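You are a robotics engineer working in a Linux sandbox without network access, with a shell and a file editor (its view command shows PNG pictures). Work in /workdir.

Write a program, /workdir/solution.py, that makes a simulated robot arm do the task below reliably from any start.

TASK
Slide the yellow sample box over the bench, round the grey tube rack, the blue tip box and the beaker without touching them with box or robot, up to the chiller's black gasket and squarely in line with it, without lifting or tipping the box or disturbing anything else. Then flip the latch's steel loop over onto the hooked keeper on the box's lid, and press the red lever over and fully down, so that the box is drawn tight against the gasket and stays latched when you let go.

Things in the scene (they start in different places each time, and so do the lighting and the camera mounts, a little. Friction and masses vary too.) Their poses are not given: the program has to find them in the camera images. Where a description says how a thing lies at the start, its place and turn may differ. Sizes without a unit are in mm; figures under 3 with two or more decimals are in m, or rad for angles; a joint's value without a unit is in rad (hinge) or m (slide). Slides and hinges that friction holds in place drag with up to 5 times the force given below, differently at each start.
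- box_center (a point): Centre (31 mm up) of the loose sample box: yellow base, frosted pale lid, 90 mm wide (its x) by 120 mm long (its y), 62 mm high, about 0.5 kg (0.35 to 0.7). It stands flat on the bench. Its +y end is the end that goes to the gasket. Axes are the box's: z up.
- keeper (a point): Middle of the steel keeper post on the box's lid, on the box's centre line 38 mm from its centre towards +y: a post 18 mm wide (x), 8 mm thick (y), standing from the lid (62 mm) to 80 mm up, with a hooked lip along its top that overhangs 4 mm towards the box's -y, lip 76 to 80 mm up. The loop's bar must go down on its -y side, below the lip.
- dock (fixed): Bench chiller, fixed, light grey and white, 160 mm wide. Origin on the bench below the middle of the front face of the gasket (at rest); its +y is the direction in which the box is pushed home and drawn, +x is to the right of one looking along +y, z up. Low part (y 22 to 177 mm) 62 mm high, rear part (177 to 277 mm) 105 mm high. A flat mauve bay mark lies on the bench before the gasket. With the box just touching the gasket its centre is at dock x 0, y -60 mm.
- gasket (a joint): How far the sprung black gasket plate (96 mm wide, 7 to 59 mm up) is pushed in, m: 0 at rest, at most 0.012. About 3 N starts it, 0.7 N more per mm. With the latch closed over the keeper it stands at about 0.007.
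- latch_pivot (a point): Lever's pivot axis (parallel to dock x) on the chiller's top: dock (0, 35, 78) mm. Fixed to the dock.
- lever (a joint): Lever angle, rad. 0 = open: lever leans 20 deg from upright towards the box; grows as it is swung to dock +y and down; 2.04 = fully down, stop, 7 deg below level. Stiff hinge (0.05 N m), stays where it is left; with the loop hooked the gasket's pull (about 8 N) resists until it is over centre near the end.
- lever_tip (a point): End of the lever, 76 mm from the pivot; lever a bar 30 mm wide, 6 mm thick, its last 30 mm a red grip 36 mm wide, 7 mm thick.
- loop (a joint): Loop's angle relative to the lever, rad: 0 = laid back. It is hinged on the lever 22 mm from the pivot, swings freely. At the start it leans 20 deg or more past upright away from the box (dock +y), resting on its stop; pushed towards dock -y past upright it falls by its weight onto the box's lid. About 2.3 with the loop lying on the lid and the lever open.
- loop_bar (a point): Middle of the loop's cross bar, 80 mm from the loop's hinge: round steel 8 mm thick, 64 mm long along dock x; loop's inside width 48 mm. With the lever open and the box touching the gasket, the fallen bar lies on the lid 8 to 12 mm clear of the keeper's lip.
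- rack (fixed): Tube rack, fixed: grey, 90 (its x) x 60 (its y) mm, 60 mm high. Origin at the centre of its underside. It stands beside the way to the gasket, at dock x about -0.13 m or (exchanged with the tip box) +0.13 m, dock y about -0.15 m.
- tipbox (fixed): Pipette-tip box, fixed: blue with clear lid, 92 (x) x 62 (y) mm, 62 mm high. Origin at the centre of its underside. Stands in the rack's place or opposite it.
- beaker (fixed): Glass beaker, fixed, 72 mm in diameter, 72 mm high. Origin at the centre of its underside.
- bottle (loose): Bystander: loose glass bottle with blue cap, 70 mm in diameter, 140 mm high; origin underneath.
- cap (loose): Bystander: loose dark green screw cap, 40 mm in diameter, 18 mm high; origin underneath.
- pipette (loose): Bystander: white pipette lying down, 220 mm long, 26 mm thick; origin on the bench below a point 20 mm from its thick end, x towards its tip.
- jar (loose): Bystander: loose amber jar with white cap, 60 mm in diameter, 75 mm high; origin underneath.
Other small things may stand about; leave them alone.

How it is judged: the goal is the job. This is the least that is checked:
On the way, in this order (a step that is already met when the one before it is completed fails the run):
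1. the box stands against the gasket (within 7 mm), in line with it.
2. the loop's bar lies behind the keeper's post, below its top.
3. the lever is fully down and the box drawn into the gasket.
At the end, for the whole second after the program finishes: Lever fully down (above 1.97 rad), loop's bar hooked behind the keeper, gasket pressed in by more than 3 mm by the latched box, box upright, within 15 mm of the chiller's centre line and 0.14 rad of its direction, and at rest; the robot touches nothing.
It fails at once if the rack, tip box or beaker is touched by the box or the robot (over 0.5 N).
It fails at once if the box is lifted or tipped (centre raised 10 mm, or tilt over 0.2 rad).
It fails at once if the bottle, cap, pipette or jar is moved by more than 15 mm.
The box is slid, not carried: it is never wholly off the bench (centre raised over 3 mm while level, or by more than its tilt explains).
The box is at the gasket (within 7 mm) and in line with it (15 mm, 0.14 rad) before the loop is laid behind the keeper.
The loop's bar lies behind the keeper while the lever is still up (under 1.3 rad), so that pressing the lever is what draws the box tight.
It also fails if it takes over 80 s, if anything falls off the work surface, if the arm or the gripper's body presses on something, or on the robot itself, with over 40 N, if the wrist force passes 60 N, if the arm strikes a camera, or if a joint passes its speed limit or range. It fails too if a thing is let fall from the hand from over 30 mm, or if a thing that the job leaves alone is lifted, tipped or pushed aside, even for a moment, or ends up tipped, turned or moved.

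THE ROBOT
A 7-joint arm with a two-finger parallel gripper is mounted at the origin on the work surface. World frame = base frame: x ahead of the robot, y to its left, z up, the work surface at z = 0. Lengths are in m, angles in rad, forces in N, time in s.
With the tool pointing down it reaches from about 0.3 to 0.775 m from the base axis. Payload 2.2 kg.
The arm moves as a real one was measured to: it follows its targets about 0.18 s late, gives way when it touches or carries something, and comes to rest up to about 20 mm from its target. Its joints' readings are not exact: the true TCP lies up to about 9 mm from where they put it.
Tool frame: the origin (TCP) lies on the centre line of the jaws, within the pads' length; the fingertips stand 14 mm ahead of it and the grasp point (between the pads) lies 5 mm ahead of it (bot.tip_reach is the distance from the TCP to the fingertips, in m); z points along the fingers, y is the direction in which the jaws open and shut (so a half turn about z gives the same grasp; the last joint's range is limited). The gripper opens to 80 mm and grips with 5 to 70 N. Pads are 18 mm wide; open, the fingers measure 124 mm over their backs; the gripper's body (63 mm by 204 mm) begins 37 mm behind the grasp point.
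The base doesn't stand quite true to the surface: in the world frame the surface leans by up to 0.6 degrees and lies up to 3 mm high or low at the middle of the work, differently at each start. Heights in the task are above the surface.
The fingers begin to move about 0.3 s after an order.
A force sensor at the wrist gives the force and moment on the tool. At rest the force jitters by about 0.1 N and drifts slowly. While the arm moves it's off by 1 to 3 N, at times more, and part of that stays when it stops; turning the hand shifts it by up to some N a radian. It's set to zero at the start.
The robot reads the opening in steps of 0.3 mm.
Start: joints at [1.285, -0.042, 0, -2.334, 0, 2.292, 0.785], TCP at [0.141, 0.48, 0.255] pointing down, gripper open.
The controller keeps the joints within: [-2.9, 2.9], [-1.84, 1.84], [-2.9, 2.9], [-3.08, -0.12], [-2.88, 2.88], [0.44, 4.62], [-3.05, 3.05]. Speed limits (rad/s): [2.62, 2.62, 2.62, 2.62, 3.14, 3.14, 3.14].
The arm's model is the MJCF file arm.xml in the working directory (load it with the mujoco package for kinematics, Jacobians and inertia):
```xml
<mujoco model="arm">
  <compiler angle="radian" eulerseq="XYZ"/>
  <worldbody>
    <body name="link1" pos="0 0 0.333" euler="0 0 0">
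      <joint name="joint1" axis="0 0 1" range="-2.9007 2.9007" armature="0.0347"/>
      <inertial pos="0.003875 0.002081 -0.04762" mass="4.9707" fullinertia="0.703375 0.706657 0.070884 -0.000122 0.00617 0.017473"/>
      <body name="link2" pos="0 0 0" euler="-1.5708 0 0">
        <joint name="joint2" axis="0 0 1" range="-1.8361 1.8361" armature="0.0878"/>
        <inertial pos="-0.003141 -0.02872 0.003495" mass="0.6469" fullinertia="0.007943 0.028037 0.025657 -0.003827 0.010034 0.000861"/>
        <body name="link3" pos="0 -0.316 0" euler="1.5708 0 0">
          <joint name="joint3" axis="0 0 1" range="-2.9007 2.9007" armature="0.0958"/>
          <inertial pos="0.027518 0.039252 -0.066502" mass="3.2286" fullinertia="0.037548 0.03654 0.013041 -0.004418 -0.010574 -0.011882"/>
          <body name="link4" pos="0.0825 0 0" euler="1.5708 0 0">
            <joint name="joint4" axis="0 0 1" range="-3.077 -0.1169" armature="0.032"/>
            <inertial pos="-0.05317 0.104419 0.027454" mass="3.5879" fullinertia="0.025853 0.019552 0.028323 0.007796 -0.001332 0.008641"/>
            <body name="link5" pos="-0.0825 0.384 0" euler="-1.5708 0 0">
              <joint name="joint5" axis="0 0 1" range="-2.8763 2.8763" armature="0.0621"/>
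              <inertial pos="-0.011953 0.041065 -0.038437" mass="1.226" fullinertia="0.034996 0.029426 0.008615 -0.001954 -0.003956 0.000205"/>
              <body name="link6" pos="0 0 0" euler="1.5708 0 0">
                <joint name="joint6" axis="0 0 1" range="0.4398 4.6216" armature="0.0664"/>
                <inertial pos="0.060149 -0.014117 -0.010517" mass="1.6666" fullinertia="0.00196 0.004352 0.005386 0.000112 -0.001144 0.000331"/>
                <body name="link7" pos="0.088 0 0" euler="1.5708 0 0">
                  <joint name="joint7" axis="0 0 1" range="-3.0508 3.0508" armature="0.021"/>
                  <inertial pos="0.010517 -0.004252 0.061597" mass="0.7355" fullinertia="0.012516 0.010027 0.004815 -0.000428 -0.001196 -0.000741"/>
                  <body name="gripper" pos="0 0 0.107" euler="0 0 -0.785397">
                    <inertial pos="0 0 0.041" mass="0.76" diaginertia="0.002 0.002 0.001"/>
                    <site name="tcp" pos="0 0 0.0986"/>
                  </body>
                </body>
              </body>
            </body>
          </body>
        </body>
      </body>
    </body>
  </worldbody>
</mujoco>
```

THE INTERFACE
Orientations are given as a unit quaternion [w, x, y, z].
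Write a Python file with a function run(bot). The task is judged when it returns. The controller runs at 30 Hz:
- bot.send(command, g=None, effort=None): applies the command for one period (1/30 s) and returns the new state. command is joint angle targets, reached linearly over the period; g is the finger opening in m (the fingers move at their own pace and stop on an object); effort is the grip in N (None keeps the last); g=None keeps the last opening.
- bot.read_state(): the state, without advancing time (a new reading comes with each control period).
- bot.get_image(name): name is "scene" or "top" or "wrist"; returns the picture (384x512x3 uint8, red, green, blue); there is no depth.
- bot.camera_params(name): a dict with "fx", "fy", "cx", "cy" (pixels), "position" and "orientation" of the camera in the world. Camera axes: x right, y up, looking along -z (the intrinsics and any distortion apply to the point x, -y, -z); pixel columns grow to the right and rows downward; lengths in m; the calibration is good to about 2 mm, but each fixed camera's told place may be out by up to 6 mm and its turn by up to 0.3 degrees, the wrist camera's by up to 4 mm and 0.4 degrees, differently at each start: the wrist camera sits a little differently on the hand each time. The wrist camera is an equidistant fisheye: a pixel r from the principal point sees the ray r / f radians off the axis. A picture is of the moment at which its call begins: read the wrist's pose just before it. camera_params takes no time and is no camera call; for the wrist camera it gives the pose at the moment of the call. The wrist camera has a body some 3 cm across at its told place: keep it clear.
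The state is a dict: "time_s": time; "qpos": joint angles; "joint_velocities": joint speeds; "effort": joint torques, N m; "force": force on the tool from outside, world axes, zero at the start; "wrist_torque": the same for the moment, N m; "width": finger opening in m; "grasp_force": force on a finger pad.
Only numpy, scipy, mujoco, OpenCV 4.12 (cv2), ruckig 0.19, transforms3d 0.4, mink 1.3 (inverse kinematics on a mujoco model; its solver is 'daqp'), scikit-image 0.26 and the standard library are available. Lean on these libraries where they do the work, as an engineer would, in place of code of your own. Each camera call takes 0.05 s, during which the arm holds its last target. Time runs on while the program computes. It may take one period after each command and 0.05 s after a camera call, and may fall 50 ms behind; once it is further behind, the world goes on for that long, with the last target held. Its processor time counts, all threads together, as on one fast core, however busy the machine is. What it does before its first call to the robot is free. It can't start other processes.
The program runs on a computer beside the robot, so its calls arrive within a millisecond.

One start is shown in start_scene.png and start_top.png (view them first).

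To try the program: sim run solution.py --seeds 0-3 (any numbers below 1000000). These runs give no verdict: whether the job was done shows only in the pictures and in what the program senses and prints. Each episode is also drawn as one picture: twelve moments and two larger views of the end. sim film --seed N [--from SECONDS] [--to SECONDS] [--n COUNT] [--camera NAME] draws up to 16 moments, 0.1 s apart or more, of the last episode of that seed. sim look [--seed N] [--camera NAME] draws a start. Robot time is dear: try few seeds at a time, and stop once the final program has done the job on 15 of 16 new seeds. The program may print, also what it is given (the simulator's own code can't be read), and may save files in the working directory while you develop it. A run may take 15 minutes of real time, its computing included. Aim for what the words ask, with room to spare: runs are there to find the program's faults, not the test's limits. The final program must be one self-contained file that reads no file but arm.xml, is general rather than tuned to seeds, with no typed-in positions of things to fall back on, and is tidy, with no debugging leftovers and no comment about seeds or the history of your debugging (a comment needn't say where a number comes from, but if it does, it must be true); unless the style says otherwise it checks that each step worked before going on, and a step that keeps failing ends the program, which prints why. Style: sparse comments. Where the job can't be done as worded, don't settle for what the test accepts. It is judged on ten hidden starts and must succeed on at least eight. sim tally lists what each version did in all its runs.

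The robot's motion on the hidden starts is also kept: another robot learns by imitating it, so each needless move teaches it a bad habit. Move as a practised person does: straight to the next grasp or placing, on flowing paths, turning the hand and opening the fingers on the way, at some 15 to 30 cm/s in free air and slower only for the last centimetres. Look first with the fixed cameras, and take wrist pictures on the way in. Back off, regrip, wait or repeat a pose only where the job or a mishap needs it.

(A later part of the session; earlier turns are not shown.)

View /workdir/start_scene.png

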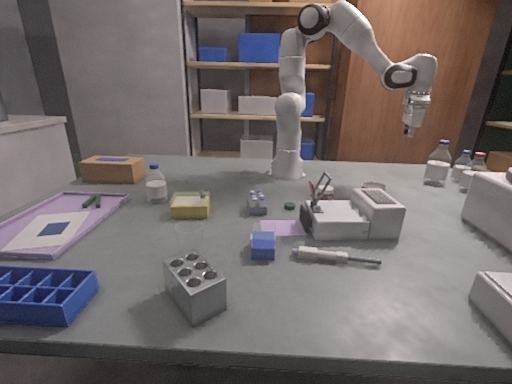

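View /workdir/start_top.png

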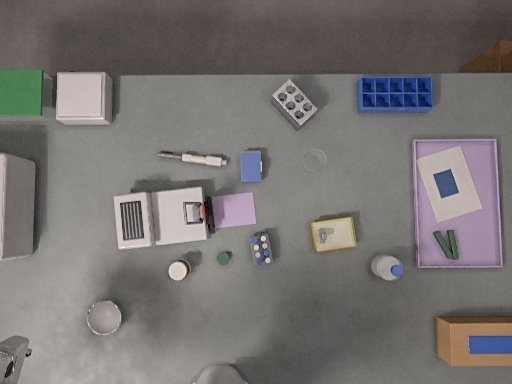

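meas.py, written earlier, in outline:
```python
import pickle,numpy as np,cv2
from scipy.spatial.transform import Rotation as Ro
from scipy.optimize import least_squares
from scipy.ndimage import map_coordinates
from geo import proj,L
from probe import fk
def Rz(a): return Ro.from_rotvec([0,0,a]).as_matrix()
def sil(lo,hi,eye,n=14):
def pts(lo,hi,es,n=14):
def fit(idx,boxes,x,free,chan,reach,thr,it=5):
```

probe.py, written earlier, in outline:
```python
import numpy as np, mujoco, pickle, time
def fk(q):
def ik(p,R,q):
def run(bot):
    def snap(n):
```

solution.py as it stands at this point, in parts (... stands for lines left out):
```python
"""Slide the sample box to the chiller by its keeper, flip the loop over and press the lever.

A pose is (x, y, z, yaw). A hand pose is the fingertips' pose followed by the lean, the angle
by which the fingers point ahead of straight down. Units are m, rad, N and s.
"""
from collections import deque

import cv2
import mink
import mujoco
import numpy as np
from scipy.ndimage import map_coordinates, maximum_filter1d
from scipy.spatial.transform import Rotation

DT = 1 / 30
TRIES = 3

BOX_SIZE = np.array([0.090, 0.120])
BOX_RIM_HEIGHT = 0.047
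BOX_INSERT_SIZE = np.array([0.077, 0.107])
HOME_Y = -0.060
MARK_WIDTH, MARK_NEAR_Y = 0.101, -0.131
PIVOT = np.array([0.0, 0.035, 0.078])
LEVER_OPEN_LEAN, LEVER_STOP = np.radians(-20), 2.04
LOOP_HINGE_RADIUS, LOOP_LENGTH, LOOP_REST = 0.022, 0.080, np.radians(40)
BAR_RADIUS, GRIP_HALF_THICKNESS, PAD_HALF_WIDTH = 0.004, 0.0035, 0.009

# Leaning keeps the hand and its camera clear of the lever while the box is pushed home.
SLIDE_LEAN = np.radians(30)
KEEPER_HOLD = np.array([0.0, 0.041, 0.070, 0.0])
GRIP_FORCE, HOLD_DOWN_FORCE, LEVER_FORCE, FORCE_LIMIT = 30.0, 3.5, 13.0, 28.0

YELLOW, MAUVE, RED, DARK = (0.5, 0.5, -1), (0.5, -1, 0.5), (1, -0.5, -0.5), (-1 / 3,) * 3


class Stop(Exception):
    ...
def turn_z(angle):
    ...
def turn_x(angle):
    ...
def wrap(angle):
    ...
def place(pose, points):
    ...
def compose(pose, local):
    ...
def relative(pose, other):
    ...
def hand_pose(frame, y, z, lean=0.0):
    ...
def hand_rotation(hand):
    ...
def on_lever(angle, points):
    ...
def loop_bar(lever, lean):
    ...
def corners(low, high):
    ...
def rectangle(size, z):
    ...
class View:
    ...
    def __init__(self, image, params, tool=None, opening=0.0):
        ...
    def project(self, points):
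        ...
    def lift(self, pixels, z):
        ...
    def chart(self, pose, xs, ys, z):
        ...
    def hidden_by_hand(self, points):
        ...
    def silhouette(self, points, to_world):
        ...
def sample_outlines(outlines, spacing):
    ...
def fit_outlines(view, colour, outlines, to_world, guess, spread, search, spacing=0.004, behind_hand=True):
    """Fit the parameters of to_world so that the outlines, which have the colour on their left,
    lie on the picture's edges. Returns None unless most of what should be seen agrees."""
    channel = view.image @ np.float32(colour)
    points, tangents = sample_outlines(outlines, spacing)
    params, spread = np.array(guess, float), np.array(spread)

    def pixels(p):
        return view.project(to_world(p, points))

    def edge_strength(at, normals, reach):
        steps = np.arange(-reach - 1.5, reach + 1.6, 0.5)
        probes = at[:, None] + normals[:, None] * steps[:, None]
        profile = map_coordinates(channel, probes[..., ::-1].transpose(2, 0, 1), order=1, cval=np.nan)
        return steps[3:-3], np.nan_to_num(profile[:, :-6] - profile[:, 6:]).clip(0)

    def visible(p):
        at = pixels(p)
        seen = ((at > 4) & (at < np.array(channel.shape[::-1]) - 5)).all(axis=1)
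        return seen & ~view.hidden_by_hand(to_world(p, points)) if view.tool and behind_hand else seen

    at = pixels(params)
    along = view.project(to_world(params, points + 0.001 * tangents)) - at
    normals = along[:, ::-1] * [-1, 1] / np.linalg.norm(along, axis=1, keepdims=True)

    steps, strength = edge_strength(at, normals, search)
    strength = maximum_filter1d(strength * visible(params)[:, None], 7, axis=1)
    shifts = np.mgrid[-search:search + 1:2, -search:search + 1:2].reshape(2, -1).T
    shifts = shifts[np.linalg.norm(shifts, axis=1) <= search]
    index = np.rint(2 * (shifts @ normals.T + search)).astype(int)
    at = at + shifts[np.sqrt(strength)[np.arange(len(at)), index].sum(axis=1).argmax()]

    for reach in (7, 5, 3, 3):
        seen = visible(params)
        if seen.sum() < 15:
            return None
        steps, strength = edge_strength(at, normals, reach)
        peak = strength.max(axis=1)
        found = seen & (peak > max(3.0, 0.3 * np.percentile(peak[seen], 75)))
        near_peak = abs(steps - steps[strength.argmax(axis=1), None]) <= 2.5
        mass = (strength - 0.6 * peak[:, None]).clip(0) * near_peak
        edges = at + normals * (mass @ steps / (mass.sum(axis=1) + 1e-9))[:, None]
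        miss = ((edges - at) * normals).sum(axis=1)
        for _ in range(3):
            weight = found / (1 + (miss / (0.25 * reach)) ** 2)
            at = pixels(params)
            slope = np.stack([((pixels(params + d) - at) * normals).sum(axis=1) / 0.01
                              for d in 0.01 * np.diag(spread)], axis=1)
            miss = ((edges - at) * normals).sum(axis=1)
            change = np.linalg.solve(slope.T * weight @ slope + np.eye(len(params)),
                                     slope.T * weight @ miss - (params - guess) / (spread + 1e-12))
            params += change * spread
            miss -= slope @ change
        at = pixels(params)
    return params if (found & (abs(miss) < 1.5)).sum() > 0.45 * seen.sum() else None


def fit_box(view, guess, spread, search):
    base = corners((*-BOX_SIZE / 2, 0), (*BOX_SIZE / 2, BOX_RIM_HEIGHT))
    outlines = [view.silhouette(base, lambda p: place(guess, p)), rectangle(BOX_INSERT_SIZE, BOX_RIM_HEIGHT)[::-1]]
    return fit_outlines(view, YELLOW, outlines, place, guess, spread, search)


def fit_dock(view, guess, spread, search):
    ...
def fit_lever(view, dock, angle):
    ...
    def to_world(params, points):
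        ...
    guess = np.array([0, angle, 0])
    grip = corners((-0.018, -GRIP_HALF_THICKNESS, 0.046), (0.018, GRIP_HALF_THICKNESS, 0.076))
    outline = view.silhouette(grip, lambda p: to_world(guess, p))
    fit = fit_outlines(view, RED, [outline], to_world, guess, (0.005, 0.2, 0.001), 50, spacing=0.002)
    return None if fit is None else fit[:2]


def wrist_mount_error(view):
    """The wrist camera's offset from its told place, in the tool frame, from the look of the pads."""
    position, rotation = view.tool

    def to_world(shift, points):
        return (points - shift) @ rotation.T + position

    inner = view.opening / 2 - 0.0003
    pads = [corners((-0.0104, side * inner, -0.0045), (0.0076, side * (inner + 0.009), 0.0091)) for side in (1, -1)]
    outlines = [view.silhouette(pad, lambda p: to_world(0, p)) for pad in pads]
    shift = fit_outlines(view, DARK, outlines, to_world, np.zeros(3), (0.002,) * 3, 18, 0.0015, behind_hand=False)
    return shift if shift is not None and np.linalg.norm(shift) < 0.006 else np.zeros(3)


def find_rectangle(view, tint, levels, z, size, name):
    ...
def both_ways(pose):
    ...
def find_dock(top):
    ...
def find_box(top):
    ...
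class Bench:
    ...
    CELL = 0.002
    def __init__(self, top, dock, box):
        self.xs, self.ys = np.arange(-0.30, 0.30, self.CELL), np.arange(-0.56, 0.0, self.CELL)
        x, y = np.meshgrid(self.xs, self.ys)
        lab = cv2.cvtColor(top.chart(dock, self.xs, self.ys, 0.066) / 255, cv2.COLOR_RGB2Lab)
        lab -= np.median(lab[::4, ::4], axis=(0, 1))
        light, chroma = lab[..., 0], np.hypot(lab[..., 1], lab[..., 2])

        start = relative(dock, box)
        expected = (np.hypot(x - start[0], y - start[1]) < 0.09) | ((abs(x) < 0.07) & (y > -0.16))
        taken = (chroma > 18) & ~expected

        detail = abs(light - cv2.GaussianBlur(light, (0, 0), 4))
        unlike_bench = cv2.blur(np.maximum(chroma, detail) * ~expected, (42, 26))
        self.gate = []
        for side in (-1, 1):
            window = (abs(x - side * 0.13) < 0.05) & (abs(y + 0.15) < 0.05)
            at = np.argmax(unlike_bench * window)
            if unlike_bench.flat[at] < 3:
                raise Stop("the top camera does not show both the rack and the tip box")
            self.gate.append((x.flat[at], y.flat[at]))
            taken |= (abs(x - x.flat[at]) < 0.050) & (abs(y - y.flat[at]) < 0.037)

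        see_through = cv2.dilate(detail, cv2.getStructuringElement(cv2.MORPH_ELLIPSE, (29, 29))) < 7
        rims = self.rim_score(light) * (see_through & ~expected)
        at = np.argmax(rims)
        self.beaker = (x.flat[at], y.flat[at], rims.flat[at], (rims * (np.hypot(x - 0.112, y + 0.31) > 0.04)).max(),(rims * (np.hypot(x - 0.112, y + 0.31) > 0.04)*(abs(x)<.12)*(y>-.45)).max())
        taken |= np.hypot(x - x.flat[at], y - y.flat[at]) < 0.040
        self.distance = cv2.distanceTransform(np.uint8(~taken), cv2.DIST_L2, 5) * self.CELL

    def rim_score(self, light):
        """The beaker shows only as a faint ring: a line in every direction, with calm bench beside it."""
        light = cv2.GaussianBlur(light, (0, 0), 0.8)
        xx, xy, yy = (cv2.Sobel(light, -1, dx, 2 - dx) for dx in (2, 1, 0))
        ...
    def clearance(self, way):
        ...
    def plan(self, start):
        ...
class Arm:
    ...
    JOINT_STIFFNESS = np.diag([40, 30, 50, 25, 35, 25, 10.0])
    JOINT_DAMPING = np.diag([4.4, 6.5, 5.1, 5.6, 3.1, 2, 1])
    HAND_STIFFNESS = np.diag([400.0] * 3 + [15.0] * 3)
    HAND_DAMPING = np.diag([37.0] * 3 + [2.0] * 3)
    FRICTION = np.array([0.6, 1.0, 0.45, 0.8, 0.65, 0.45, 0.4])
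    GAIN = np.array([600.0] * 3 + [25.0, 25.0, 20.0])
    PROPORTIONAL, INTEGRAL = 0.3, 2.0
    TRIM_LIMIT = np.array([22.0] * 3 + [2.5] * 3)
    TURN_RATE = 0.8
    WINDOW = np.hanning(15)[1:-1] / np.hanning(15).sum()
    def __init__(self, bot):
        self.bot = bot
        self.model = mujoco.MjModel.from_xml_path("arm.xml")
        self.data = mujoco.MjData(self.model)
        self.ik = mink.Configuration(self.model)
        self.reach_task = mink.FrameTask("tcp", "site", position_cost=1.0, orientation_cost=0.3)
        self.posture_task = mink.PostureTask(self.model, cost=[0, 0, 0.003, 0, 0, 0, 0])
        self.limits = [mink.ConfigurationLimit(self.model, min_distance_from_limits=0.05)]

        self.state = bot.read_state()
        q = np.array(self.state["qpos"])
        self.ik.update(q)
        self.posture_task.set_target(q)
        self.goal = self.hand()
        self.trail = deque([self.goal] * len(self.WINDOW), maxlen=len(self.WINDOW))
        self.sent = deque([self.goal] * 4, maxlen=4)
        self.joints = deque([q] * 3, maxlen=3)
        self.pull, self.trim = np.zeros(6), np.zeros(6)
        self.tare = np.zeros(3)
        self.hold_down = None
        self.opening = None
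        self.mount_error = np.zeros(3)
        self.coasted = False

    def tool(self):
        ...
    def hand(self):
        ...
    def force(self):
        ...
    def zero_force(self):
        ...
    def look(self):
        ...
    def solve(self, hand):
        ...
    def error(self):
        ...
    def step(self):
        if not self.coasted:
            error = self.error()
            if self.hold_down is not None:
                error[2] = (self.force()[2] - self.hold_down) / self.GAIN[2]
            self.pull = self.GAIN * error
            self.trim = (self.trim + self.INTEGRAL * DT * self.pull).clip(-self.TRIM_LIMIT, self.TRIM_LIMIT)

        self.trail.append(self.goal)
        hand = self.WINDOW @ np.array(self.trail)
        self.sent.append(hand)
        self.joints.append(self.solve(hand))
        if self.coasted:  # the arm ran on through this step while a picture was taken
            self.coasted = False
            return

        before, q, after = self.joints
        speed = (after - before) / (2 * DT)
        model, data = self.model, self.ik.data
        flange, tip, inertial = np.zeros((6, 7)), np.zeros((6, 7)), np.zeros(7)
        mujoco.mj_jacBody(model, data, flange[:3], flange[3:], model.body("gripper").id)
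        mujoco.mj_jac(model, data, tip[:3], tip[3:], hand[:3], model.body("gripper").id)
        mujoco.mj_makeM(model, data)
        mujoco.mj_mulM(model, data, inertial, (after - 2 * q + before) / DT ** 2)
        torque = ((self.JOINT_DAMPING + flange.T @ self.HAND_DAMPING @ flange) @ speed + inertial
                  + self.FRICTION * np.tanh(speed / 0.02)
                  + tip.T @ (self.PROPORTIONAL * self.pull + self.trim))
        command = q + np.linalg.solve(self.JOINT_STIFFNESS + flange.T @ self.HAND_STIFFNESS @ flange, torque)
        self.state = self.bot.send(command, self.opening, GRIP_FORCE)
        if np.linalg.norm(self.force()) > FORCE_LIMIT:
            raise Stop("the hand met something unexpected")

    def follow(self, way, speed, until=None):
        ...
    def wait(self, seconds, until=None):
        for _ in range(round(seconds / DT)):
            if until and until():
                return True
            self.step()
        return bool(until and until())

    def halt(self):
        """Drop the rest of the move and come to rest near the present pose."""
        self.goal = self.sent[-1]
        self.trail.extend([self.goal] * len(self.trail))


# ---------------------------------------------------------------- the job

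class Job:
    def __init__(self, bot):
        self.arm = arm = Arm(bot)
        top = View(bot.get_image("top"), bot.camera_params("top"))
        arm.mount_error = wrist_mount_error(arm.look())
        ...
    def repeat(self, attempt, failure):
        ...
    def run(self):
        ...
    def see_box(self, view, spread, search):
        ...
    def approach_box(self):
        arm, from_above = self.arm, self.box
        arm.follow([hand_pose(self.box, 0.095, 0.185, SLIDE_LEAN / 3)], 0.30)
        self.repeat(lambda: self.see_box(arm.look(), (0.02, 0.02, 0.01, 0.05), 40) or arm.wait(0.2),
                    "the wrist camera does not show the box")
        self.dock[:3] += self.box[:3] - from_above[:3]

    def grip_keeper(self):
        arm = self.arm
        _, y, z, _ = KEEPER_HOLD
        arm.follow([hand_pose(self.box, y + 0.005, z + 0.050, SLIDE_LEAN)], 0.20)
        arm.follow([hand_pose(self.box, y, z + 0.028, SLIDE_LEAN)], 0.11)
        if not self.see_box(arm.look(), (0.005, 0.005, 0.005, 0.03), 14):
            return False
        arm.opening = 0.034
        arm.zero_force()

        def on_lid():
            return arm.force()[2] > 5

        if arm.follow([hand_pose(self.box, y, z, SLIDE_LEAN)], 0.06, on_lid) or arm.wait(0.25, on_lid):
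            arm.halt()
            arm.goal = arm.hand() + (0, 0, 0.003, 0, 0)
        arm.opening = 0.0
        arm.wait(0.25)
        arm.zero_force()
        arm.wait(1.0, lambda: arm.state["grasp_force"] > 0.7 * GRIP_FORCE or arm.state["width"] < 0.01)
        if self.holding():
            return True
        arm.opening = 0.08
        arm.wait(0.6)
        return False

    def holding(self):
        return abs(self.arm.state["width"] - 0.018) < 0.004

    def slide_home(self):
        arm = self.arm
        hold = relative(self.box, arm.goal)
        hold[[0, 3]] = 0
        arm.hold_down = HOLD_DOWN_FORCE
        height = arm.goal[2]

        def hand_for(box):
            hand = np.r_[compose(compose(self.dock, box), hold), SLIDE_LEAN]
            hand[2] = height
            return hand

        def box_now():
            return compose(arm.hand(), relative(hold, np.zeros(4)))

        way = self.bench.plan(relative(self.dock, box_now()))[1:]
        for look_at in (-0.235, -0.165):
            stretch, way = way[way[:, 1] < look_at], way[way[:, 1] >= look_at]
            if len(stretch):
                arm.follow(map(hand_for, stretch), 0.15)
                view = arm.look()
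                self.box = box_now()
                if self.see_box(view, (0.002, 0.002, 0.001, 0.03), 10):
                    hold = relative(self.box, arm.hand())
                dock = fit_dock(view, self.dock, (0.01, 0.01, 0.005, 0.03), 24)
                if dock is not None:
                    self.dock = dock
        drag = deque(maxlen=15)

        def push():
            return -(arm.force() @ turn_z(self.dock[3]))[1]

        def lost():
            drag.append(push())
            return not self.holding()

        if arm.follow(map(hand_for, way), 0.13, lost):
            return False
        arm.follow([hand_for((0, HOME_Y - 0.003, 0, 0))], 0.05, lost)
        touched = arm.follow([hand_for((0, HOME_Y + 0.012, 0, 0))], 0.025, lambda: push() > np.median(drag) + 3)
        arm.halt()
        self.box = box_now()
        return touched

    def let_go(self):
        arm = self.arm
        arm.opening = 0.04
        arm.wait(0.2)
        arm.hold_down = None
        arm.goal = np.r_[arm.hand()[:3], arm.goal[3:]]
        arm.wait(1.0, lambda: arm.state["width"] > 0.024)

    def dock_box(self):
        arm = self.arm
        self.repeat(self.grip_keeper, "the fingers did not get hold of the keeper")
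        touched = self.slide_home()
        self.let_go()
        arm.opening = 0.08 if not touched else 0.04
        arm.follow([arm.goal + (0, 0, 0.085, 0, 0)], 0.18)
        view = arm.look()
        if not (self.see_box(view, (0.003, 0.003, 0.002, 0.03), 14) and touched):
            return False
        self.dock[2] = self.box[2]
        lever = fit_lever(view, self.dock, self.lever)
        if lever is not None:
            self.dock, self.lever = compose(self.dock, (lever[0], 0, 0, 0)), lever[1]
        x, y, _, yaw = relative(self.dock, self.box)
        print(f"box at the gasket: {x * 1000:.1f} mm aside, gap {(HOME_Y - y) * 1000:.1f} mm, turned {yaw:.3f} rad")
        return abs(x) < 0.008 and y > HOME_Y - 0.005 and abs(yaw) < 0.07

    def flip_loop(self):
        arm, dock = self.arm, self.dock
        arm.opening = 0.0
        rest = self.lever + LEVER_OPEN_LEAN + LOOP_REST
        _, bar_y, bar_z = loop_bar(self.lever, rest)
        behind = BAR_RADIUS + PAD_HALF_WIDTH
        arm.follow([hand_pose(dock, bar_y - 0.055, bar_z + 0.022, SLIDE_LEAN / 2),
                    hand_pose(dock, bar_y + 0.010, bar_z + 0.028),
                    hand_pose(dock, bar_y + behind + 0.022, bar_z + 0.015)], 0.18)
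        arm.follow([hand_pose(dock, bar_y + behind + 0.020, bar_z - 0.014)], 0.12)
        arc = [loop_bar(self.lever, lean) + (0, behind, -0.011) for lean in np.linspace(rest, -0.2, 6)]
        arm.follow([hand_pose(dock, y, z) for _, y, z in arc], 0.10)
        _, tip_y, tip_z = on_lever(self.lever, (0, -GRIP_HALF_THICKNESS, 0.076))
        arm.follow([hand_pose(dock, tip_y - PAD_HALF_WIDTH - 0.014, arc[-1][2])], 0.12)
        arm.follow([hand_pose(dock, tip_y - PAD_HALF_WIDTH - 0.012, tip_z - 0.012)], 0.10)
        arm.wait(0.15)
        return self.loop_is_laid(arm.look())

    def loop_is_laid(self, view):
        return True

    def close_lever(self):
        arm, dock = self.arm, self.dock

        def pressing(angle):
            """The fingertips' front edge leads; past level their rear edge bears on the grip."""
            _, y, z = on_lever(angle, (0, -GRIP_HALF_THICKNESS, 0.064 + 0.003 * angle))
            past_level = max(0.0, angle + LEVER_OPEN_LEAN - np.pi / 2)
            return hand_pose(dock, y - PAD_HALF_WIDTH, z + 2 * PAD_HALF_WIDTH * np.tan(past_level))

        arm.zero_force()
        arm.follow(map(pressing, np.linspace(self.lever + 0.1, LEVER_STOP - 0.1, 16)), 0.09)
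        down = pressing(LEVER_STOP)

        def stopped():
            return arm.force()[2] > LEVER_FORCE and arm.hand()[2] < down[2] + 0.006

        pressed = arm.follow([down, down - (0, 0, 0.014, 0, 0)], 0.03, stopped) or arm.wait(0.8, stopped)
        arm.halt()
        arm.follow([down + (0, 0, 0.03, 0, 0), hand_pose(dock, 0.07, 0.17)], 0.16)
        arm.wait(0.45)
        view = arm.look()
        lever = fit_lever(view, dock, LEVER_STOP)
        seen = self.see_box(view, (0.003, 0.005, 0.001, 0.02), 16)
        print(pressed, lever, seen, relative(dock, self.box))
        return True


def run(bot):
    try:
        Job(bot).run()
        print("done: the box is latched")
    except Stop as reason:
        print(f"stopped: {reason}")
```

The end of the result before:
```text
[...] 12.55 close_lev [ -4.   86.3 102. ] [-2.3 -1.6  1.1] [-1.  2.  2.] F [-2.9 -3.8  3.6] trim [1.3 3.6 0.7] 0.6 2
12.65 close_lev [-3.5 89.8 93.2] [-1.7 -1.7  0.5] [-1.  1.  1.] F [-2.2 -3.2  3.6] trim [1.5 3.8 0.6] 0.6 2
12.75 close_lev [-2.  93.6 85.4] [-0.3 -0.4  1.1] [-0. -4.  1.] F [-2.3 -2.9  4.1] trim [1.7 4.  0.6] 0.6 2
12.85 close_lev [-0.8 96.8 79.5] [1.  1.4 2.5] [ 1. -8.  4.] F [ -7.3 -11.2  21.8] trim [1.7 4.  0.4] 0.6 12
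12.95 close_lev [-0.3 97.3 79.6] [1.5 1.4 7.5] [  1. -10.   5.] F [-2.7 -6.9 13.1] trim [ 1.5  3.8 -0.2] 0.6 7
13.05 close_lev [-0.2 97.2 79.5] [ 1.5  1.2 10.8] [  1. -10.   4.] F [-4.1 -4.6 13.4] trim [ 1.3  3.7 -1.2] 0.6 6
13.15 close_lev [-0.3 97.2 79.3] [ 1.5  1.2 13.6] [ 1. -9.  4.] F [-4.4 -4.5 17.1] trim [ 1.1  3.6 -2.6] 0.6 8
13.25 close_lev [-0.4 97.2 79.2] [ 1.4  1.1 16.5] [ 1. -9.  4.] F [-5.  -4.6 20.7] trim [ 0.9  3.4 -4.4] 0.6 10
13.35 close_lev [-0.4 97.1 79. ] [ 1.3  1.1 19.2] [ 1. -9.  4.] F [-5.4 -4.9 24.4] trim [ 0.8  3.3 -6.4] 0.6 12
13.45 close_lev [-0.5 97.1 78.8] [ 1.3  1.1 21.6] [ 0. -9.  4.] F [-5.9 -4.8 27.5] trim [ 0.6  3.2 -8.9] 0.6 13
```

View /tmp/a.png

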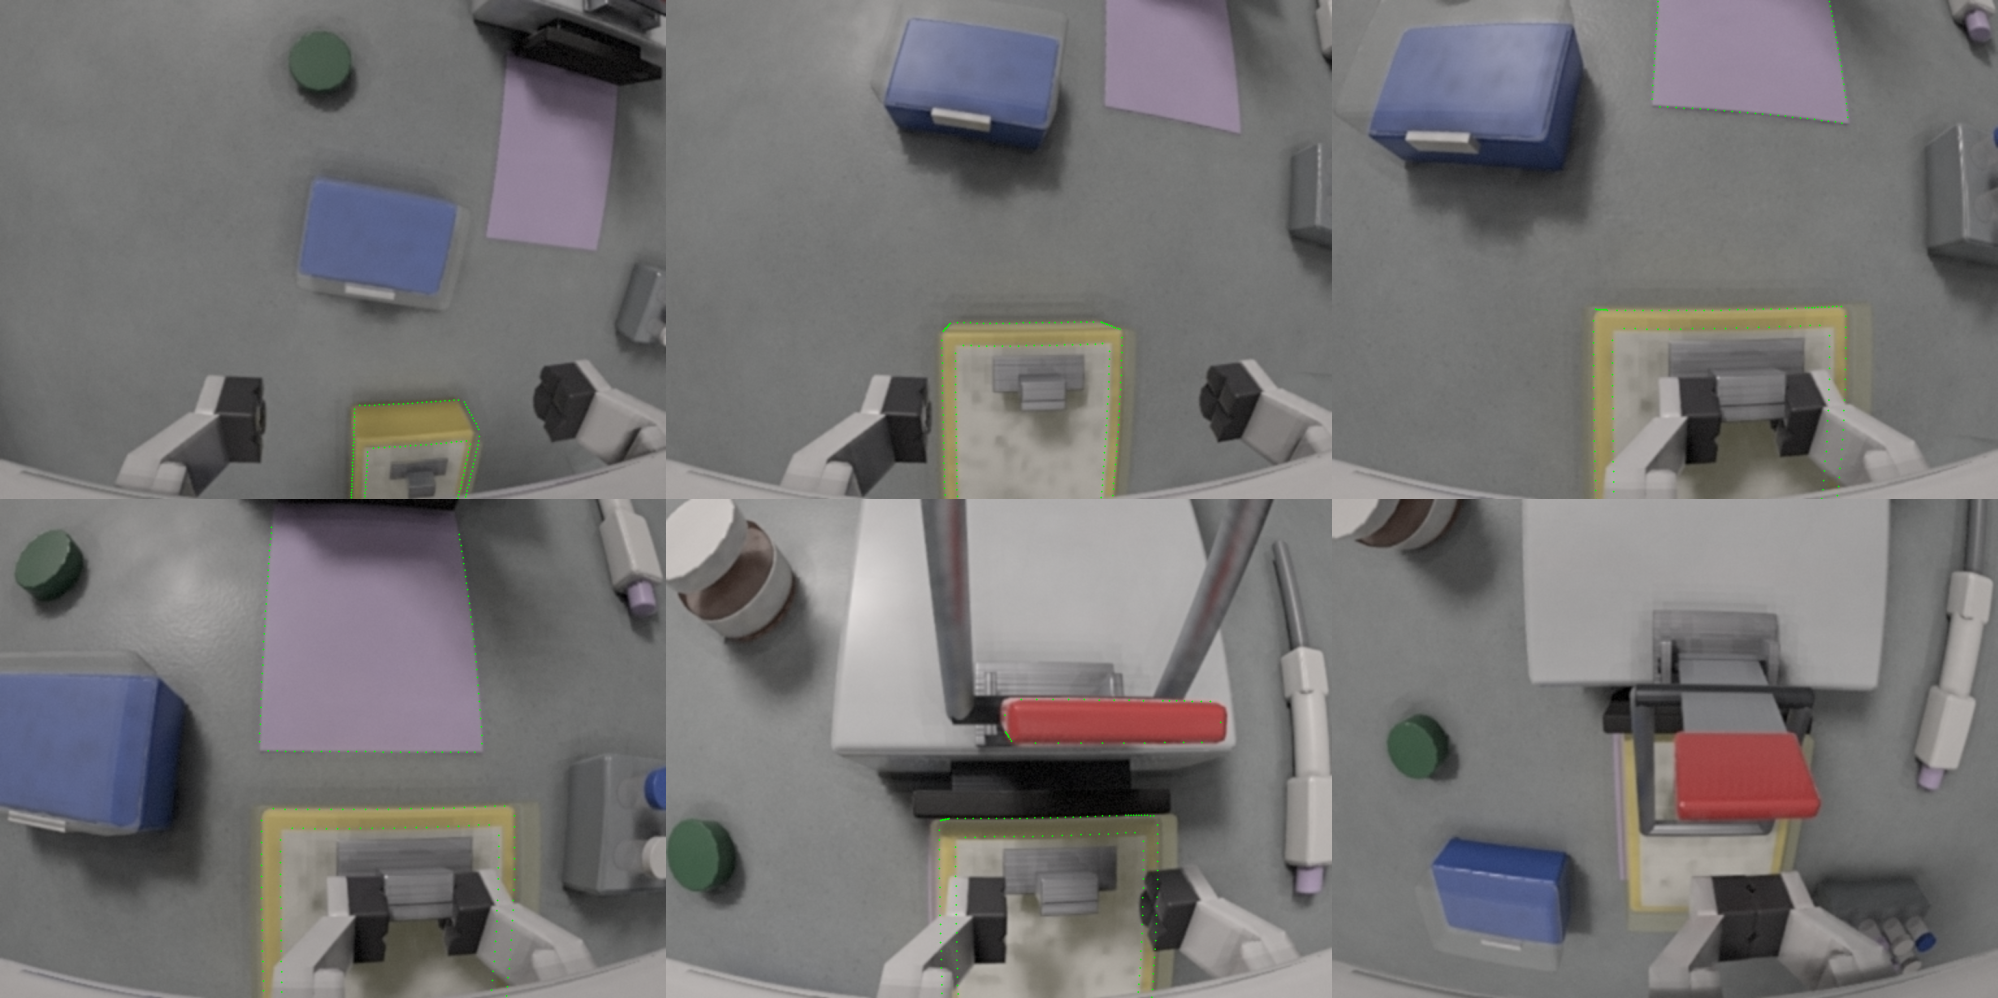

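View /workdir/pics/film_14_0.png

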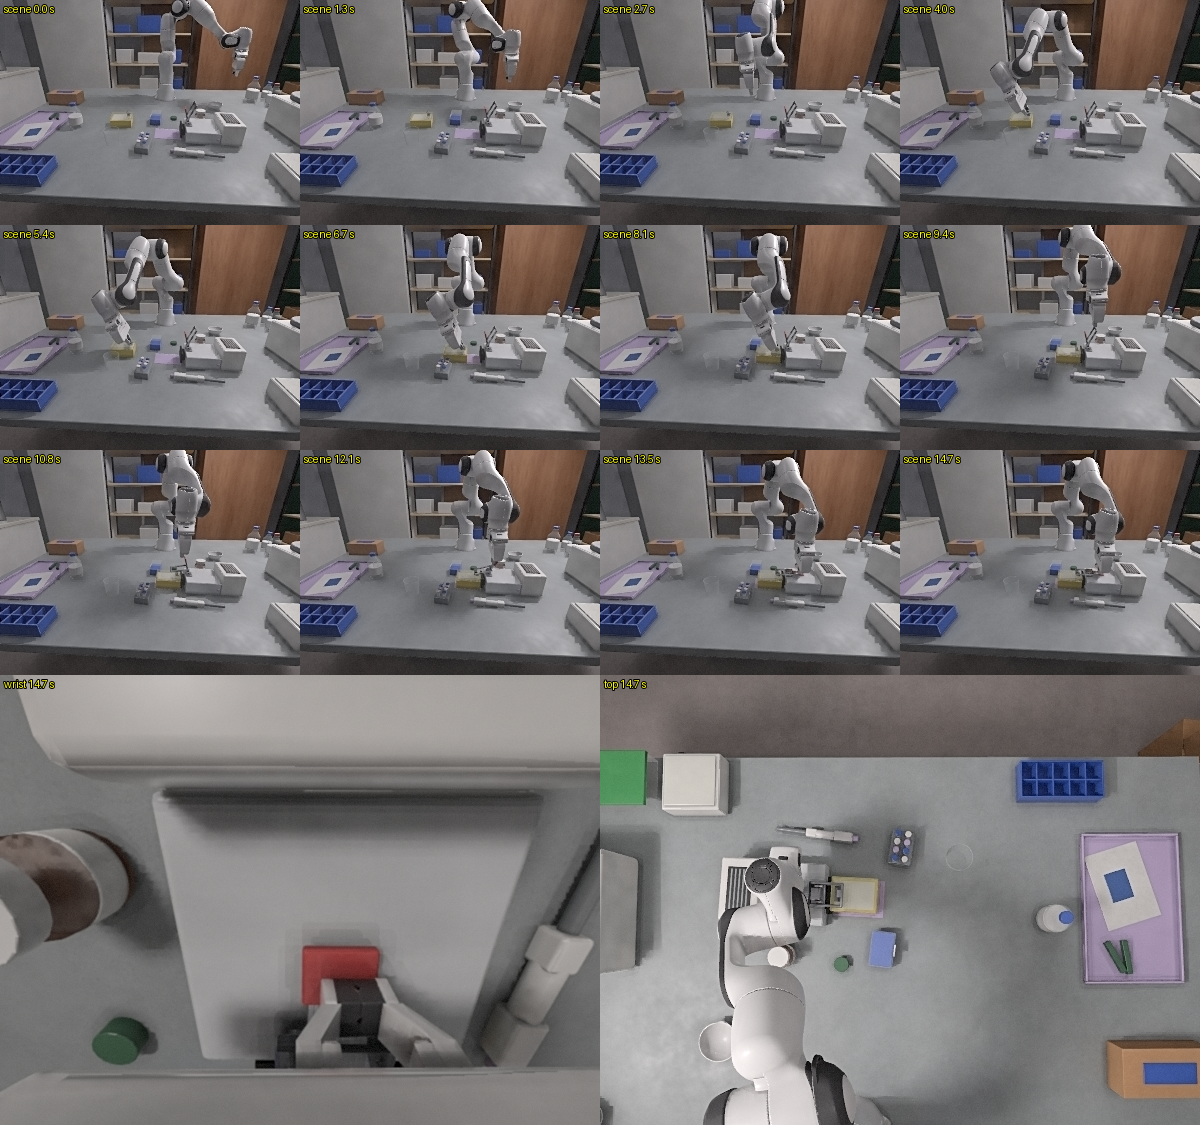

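```bash
cd /workdir; cat > meas5.py <<'E'
from meas import *
R_=pickle.load(open('data/run_141baf.pkl','rb'));me=np.array([1.344,-1.169,.842])*1e-3
ims=L['im'][:9]+R_['im'];L['im'][:]=ims
for i,(n,s,c,im) in enumerate(ims):
    if n=='wrist':
        c=dict(c);c['position']=c['position']+fk(s['qpos'])[1]@me;L['im'][i]=(n,s,c,im)
box=lambda x:[([-x[4]/2,-x[5]/2,0],[x[4]/2,x[5]/2,x[6]],1),([-x[7]/2,-x[8]/2,x[9]-1e-4],[x[7]/2,x[8]/2,x[9]],-1)]
Y=[.5,.5,-1]
for z in (.003,0):
  x0=[.498,-.283,z,.028,.088,.12,.042,.075,.106,.042]
  for ids in ([4],[11],[4,12],[11,12],[4,5,8,12],[4,5,8,11,12]):
    x,v=fit(ids,box,x0,[0,1,3,4,6,7,8,9],Y,8,8,8)
x,v=fit([4,5,8,11,12],box,x0,[0,1,2,3,4,6,7,8,9],Y,8,8,8)
f=lambda a:cv2.resize(a,None,fx=4,fy=4,interpolation=cv2.INTER_CUBIC)
cv2.imwrite('/tmp/a.png',np.vstack([f(ims[13][3][220:384,170:440,::-1]),f(ims[15][3][200:384,170:440,::-1])]))
E
python meas5.py
```

View /tmp/a.png

```text
[4] [ 0.498  -0.2798  0.003   0.0298  0.0877  0.12    0.0498  0.0759  0.1052  0.0434] 91 0.12
[11] [ 0.4981 -0.2838  0.003   0.0257  0.0863  0.12    0.0463  0.0767  0.1043  0.0429] 80 0.08
[4, 12] [ 0.4975 -0.2811  0.003   0.0223  0.088   0.12    0.0426  0.0769  0.1073  0.0427] 192 0.38
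[11, 12] [ 0.4967 -0.2811  0.003   0.0294  0.0859  0.12    0.0492  0.0744  0.1095  0.0493] 179 0.24
[4, 5, 8, 12] [ 0.4977 -0.283   0.003   0.0313  0.0906  0.12    0.038   0.0776  0.1067  0.0405] 322 0.53
[4, 5, 8, 11, 12] [ 0.4971 -0.2833  0.003   0.029   0.0884  0.12    0.0427  0.0757  0.1089  0.0459] 397 0.86
[4] [ 0.4982 -0.2818  0.      0.0304  0.0885  0.12    0.05    0.0763  0.106   0.0444] 92 0.12
[11] [ 0.4989 -0.2858  0.      0.0261  0.0871  0.12    0.0467  0.0775  0.104   0.0433] 80 0.08
[4, 12] [ 0.4975 -0.2816  0.      0.0217  0.0886  0.12    0.0451  0.0769  0.1083  0.046 ] 192 0.28
[11, 12] [ 0.4967 -0.2814  0.      0.0299  0.0863  0.12    0.0517  0.0744  0.11    0.0523] 179 0.21
[4, 5, 8, 12] [ 0.4976 -0.2819  0.      0.0262  0.0888  0.12    0.0435  0.0773  0.106   0.0443] 323 0.68
[4, 5, 8, 11, 12] [ 0.4973 -0.2843  0.      0.0286  0.0883  0.12    0.0454  0.0759  0.1103  0.0484] 393 0.79
[4, 5, 8, 11, 12] [ 0.4974 -0.2818  0.0063  0.0339  0.0874  0.12    0.0398  0.0765  0.1036  0.0401] 401 0.71
```

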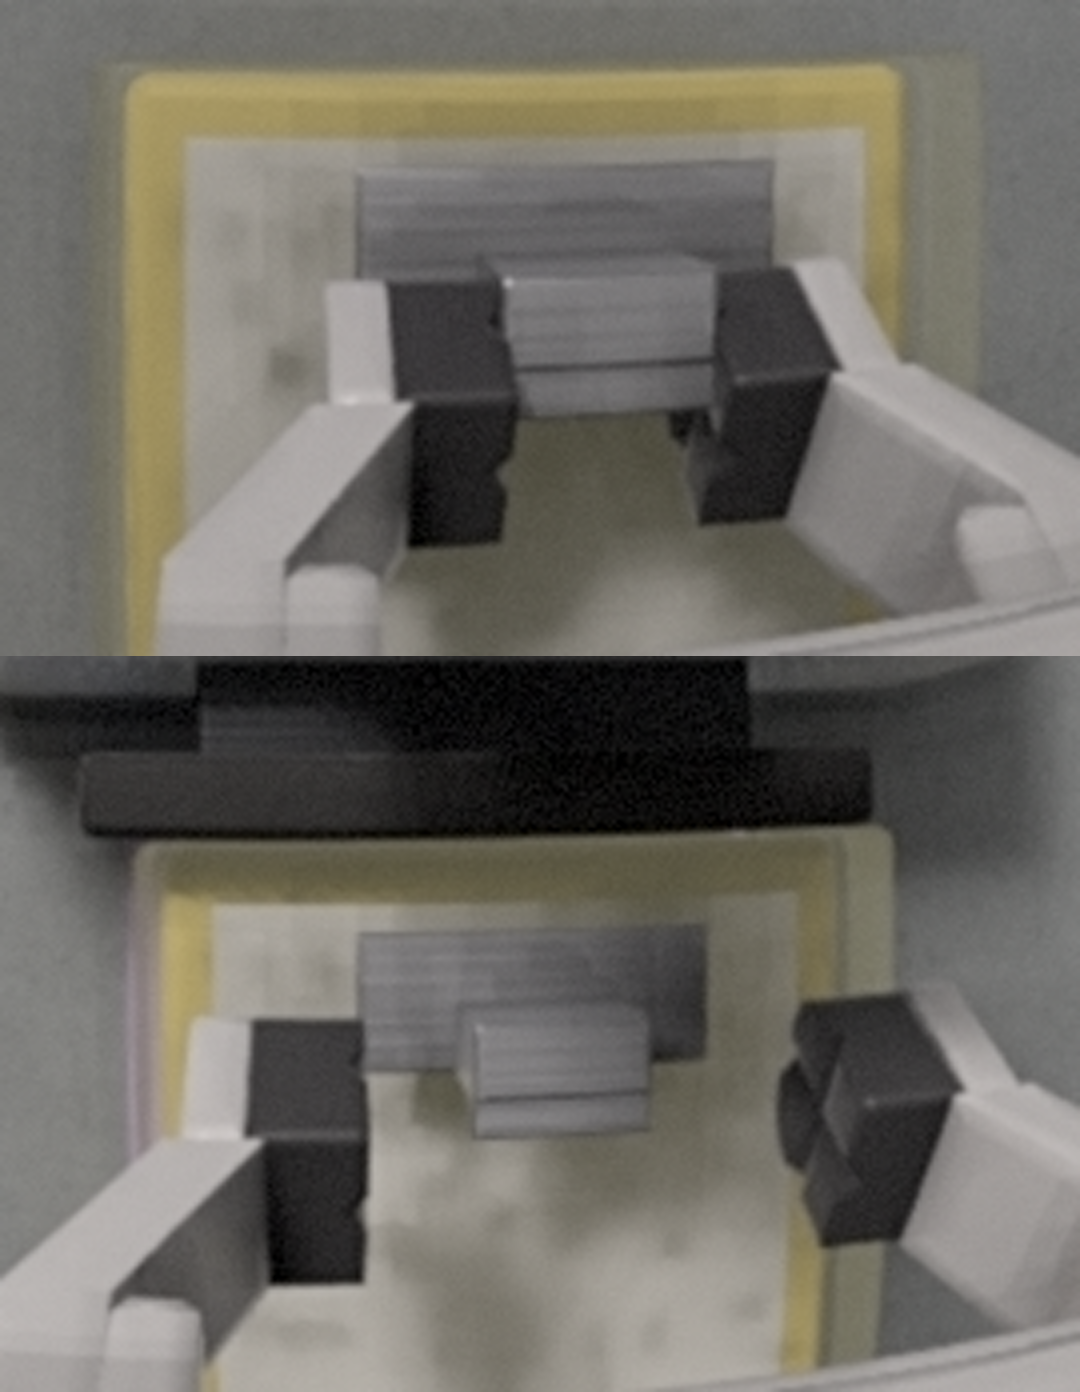

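```bash
cd /workdir; cat > meas6.py <<'E'
import pickle,numpy as np,solution as S,cv2
from probe import fk
np.set_printoptions(precision=1,suppress=True,linewidth=170)
R_=pickle.load(open('data/run_141baf.pkl','rb'));me=np.array([1.344,-1.169,.842])*1e-3
def ray(v,uv):
    d=(np.array(uv)-v.centre)/v.focal;t=np.linalg.norm(d);return v.axes@np.r_[d/t*np.sin(t),np.cos(t)]
for i,oy,base,P in ((4,220,0,dict(lid=((97,75),(980,62)),out=((127,130),(900,120)),inn=((186,140),(864,130)),keep=((503,280),(716,274)),plate=((357,172),(773,161)))),
                (6,200,656,dict(lid=((133,870),(893,855)),out=((161,925),(836,910)),inn=((214,905),(796,892)),keep=((475,1022),(649,1016)),plate=((361,935),(706,926))))):
    n,s,c,im=R_['im'][i];v=S.View(im,c,fk(s['qpos']),s['width']);v.eye+=v.tool[1]@me
    box=[f['out'] for f in R_['fit'] if f['im']==i and f['colour']==S.YELLOW][0];Z=S.turn_z(box[3]);print('eye',(v.eye-[box[0],box[1],0])@Z*1e3,'tip',(v.tool[0]+.0136*v.tool[1][:,2]-[box[0],box[1],0])@Z*1e3,box*1e3)
    for k,pp in P.items():
        r=[ray(v,((x+.5)/4-.5+170,(y-base+.5)/4-.5+oy)) for x,y in pp]
        for z in {'lid':(.062,.066),'keep':(.08,.084),'plate':(.064,.068)}.get(k,(.041,.046,.051)):
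            a,b=[(v.eye+q*(z-v.eye[2])/q[2]-box[:3])@Z*1e3 for q in r];print('  ',k,z,'w',round(b[0]-a[0],1),'mid',((a+b)/2)[:2])
E
python meas6.py
```

```text
eye [-24.7  59.2 189.4] tip [-0.5 38.1 70.8] [ 561.5 -240.6   -4.3  -37.3]
   lid 0.062 w 90.7 mid [ 0.1 59.5]
   lid 0.066 w 87.9 mid [-0.6 59.5]
   out 0.041 w 90.8 mid [ 0.3 53.3]
   out 0.046 w 87.8 mid [-0.6 53.5]
   out 0.051 w 84.7 mid [-1.4 53.7]
   inn 0.041 w 79.3 mid [ 1.2 52.3]
   inn 0.046 w 76.6 mid [ 0.3 52.5]
   inn 0.051 w 74.0 mid [-0.6 52.8]
   keep 0.08 w 18.4 mid [ 0.6 42.3]
   keep 0.084 w 17.8 mid [-0.4 42.9]
   plate 0.064 w 40.9 mid [ 0.3 50.6]
   plate 0.068 w 39.6 mid [-0.5 50.9]
eye [-25.   63.7 216.3] tip [-1.5 42.4 97.6] [597.9 -18.2  -2.1 -82.3]
   lid 0.062 w 92.6 mid [-0.  57.2]
   lid 0.066 w 90.2 mid [-0.7 57.4]
   out 0.041 w 92.5 mid [ 0.7 49.1]
   out 0.046 w 89.9 mid [-0.  49.5]
   out 0.051 w 87.2 mid [-0.7 49.9]
   inn 0.041 w 79.4 mid [ 1.2 51.9]
   inn 0.046 w 77.1 mid [ 0.5 52.2]
   inn 0.051 w 74.9 mid [-0.3 52.6]
   keep 0.08 w 18.5 mid [ 0.5 42.1]
   keep 0.084 w 17.9 mid [-0.3 42.7]
   plate 0.064 w 40.7 mid [ 0.4 50. ]
   plate 0.068 w 39.6 mid [-0.2 50.3]
```

```bash
cd /workdir; python - <<'E'
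s=open('solution.py').read()
def rep(a,b):
    global s
    assert s.count(a)==1,(s.count(a),a); s=s.replace(a,b)
rep('''BOX_RIM_HEIGHT = 0.047
BOX_INSERT_SIZE = np.array([0.077, 0.107])
''','''BASE_SIZE, INSERT_SIZE, BASE_HEIGHT = np.array([0.088, 0.118]), np.array([0.076, 0.106]), 0.044
''')
s=s.replace("BOX_RIM_HEIGHT","BASE_HEIGHT").replace("BOX_INSERT_SIZE","INSERT_SIZE")
rep("corners((*-BOX_SIZE / 2, 0), (*BOX_SIZE / 2, BASE_HEIGHT))","corners((*-BASE_SIZE / 2, 0), (*BASE_SIZE / 2, BASE_HEIGHT))")
rep("0.101, -0.131","0.101, -0.130")
rep("KEEPER_HOLD = np.array([0.0, 0.041, 0.070, 0.0])","HOLD_Y, HOLD_Z = 0.040, 0.0705")
# bench tidy
a=s.index("        see_through = ");b=s.index("        self.distance = cv2")
s=s[:a]+'''        see_through = cv2.dilate(detail, cv2.getStructuringElement(cv2.MORPH_ELLIPSE, (29, 29))) < 7
        rims = self.rim_score(light) * (see_through & ~expected & (y > start[1] - 0.12))
        at = np.argmax(rims)
        if rims.flat[at] > 0.42:
            taken |= np.hypot(x - x.flat[at], y - y.flat[at]) < 0.040
'''+s[b:]
rep("        self.gate = []\n","");rep("            self.gate.append((x.flat[at], y.flat[at]))\n","")
rep('''def wrist_mount_error(view):''','''def find_laid_bar(view, box):
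    """Box y of the loop's bar, a bluish stripe across the lid left of the keeper; None if there is none."""
    ys = np.arange(-0.010, 0.036, 0.001)
    strip = view.chart(box, np.linspace(-0.022, -0.013, 10), ys, 0.066).mean(axis=1)
    tint = uniform_filter1d(strip @ YELLOW / strip.mean(axis=1), 5)
    at = tint.argmin()
    depth = min(tint[:at + 1].max(), tint[at:].max()) - tint[at]
    print("bar", ys[at], depth, tint[::3].round(3), strip.mean(axis=1)[::3].round())
    return ys[at] if depth > 0.025 else None


def wrist_mount_error(view):''')
rep("maximum_filter1d\n","maximum_filter1d, uniform_filter1d\n")
# arm
rep('''        if not self.coasted:
            error = self.error()
            if self.hold_down is not None:
                error[2] = (self.force()[2] - self.hold_down) / self.GAIN[2]
            self.pull = self.GAIN * error
''','''        if self.resting_trim is not None:
            self.pull = 0.7 * self.pull
            self.trim = 0.7 * self.trim + 0.3 * self.resting_trim
        elif not self.coasted:
            self.pull = self.GAIN * self.error()
            if self.hold_down:
                self.pull[2] = self.force()[2] - self.hold_down
''')
rep("self.PROPORTIONAL * self.pull + self.trim))","self.PROPORTIONAL * self.pull + self.trim) - tip[2] * self.hold_down)")
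rep("        self.hold_down = None\n        self.opening","        self.resting_trim = None\n        self.hold_down = 0.0\n        self.opening")
a=s.index("    def halt(self):");b=s.index("# ---------------------------------------------------------------- the job")
s=s[:a]+'''    def halt(self, offset):
        """Drop the rest of the move and ease to the given offset from where the hand is."""
        self.trail.extend([self.sent[-1]] * len(self.trail))
        self.goal = np.r_[self.hand()[:3] + offset, self.sent[-1][3:]]

    @contextmanager
    def unloading(self, trim):
        """Go back to a trim from free air, so that the hand does not spring when contact ends."""
        self.resting_trim, self.hold_down = trim, 0.0
        yield
        self.resting_trim = None


'''+s[b:]
rep("from collections import deque\n","from collections import deque\nfrom contextlib import contextmanager\n")
rep("hand_pose(self.box, 0.095, 0.185, SLIDE_LEAN / 3)","hand_pose(self.box, 0.080, 0.185, SLIDE_LEAN / 4)")
a=s.index("    def grip_keeper(self):");b=s.index("    def holding(self):")
s=s[:a]+'''    def grip_keeper(self):
        arm = self.arm
        arm.opening = 0.08
        arm.follow([hand_pose(self.box, HOLD_Y + 0.004, HOLD_Z + 0.048, SLIDE_LEAN)], 0.20)
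        arm.follow([hand_pose(self.box, HOLD_Y, HOLD_Z + 0.026, SLIDE_LEAN)], 0.11)
        if not self.see_box(arm.look(), (0.005, 0.005, 0.005, 0.03), 14):
            return False
        arm.opening = 0.034
        arm.zero_force()

        def on_lid():
            return arm.force()[2] > 5

        bumped = arm.follow([hand_pose(self.box, HOLD_Y, HOLD_Z, SLIDE_LEAN)], 0.06, on_lid)
        arm.wait(0.1)
        arm.opening = 0.0
        arm.wait(1.0, lambda: on_lid() or arm.state["width"] < 0.027)
        if bumped or on_lid():
            arm.halt((0, 0, 0.003))
            arm.wait(0.4)
        else:
            arm.zero_force()
        arm.wait(1.0, lambda: arm.state["grasp_force"] > 0.7 * GRIP_FORCE or arm.state["width"] < 0.01)
        if not self.holding():
            arm.opening = 0.08
            arm.wait(0.5)
            return False
        return True

'''+s[b:]
rep('''        arm.halt()
        self.box = box_now()
        return touched
''','''        self.box = box_now()
        return touched
''')
a=s.index("    def let_go(self):");b=s.index("        self.dock[2] = self.box[2]")
s=s[:a]+'''    def dock_box(self):
        arm = self.arm
        self.repeat(self.grip_keeper, "the fingers did not get hold of the keeper")
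        free_trim = arm.trim
        touched = self.slide_home()
        arm.halt(turn_z(self.dock[3]) @ (0, 0.002, 0))
        arm.opening = 0.04
        with arm.unloading(free_trim):
            arm.wait(0.3)
        arm.follow([arm.goal + (0, 0, 0.085, 0, 0)], 0.18)
        view = arm.look()
        self.see_box(view, (0.003, 0.003, 0.002, 0.03), 14)
        if not touched:
            return False
'''+s[b:]
a=s.index("        return self.loop_is_laid(arm.look())");b=s.index("    def close_lever")
s=s[:a]+'''        bar = find_laid_bar(arm.look(), self.box)
        return bar is not None and bar < 0.030

'''+s[b:]
a=s.index("        arm.zero_force()\n        arm.follow(map(pressing");b=s.index("def run(bot)")
s=s[:a]+'''        def on_stop():
            return arm.force()[2] > LEVER_FORCE

        arm.zero_force()
        free_trim, down = arm.trim, pressing(LEVER_STOP)
        arm.follow(map(pressing, np.linspace(min(self.lever + 0.1, 1.7), LEVER_STOP - 0.2, 16)), 0.10)
        pressed = arm.follow([down, down - (0, 0, 0.016, 0, 0)], 0.04, on_stop) or arm.wait(0.8, on_stop)
        pressed = pressed and abs(arm.hand()[2] - down[2]) < 0.008
        print("stop height", arm.hand()[2] - down[2])
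        arm.halt((0, 0, 0))
        with arm.unloading(free_trim):
            arm.follow([down + (0, 0, 0.03, 0, 0)], 0.16)
        arm.follow([hand_pose(dock, 0.065, 0.175)], 0.18)
        arm.wait(0.45)

        view = arm.look()
        fits = (fit_lever(view, dock, angle) for angle in np.linspace(LEVER_STOP, 0, 6))
        lever = next((fit for fit in fits if fit is not None), None)
        if lever is None:
            raise Stop("the wrist camera does not show the lever")
        self.lever = lever[1]
        print(pressed, lever)
        if not pressed or self.lever < LEVER_STOP - 0.2:
            before = pressing(self.lever - 0.3)
            arm.follow([np.r_[before[:2], arm.goal[2:]], before], 0.15)
            return False
        docked = self.box
        if not self.see_box(view, (0.002, 0.006, 0.001, 0.02), 16):
            raise Stop("the wrist camera does not show the latched box")
        drawn = relative(dock, self.box)[1] - HOME_Y
        print(f"lever down, box drawn in {drawn * 1000:.1f} mm", relative(docked, self.box))
        if drawn < 0.003:
            raise Stop("the lever is down but has not drawn the box in")
        return True


'''+s[b:]
open('solution.py','w').write(s)
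E
cat > t3.py <<'E'
import pickle,numpy as np,solution as S
from probe import fk
np.set_printoptions(precision=4,suppress=True,linewidth=170)
R_=pickle.load(open('data/run_141baf.pkl','rb'));me=np.array([1.344,-1.169,.842])*1e-3
def V(i):
    n,s,c,im=R_['im'][i];v=S.View(im,c,fk(s['qpos']),s['width']);v.eye+=v.tool[1]@me;return v
for f in R_['fit']:
    if f['colour']==S.YELLOW: b=S.fit_box(V(f['im']),f['guess']+[0,0,.007*(f['im']>3),0],(.005,.005,.005,.03),40);print(f['im'],b)
S.find_laid_bar(V(7),b)
E
python t3.py;  cat solution.py hook.py > dev.py; sim run dev.py --seeds 1
```

```text
2 [ 0.5009 -0.2792  0.008   0.0235]
3 [ 0.497  -0.2803  0.0018  0.0286]
4 [ 0.5611 -0.2395  0.0025 -0.0376]
5 [ 0.5847 -0.1714  0.003  -0.0804]
6 [ 0.5975 -0.0171  0.0049 -0.0824]
bar 0.016999999999999973 0.06045446660603462 [0.057 0.056 0.057 0.057 0.057 0.058 0.062 0.059 0.03  0.002 0.026 0.135 0.23  0.233 0.235 0.258] [165. 167. 167. 167. 164. 164. 157. 149.  87. 144. 107.  95.  97. 105. 112. 105.]
seed 1: ran (14.79 s, 0.11 s of it while the program computed)
  peaks (forces smoothed over 0.04 s; joint_speed as a share of its limit): {'wrist_N': 11.74, 'joint_speed': 0.39}
  printed:
    box at the gasket: -2.8 mm aside, gap 0.5 mm, turned 0.007 rad
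    bar 0.019999999999999976 0.07512227278218428 [0.073 0.073 0.074 0.075 0.076 0.076 0.075 0.075 0.063 0.025 0.001 0.032
     0.086 0.132 0.242 0.335] [171. 170. 169. 167. 167. 166. 169. 166. 169. 106. 147.  85. 122. 123.
     114. 113.]
    stop height 0.0023895247226970867
    stopped: the wrist camera does not show the lever
    log 253bff
seed 1 drawn, picture: /workdir/pics/film_15_1.png
1 run
```

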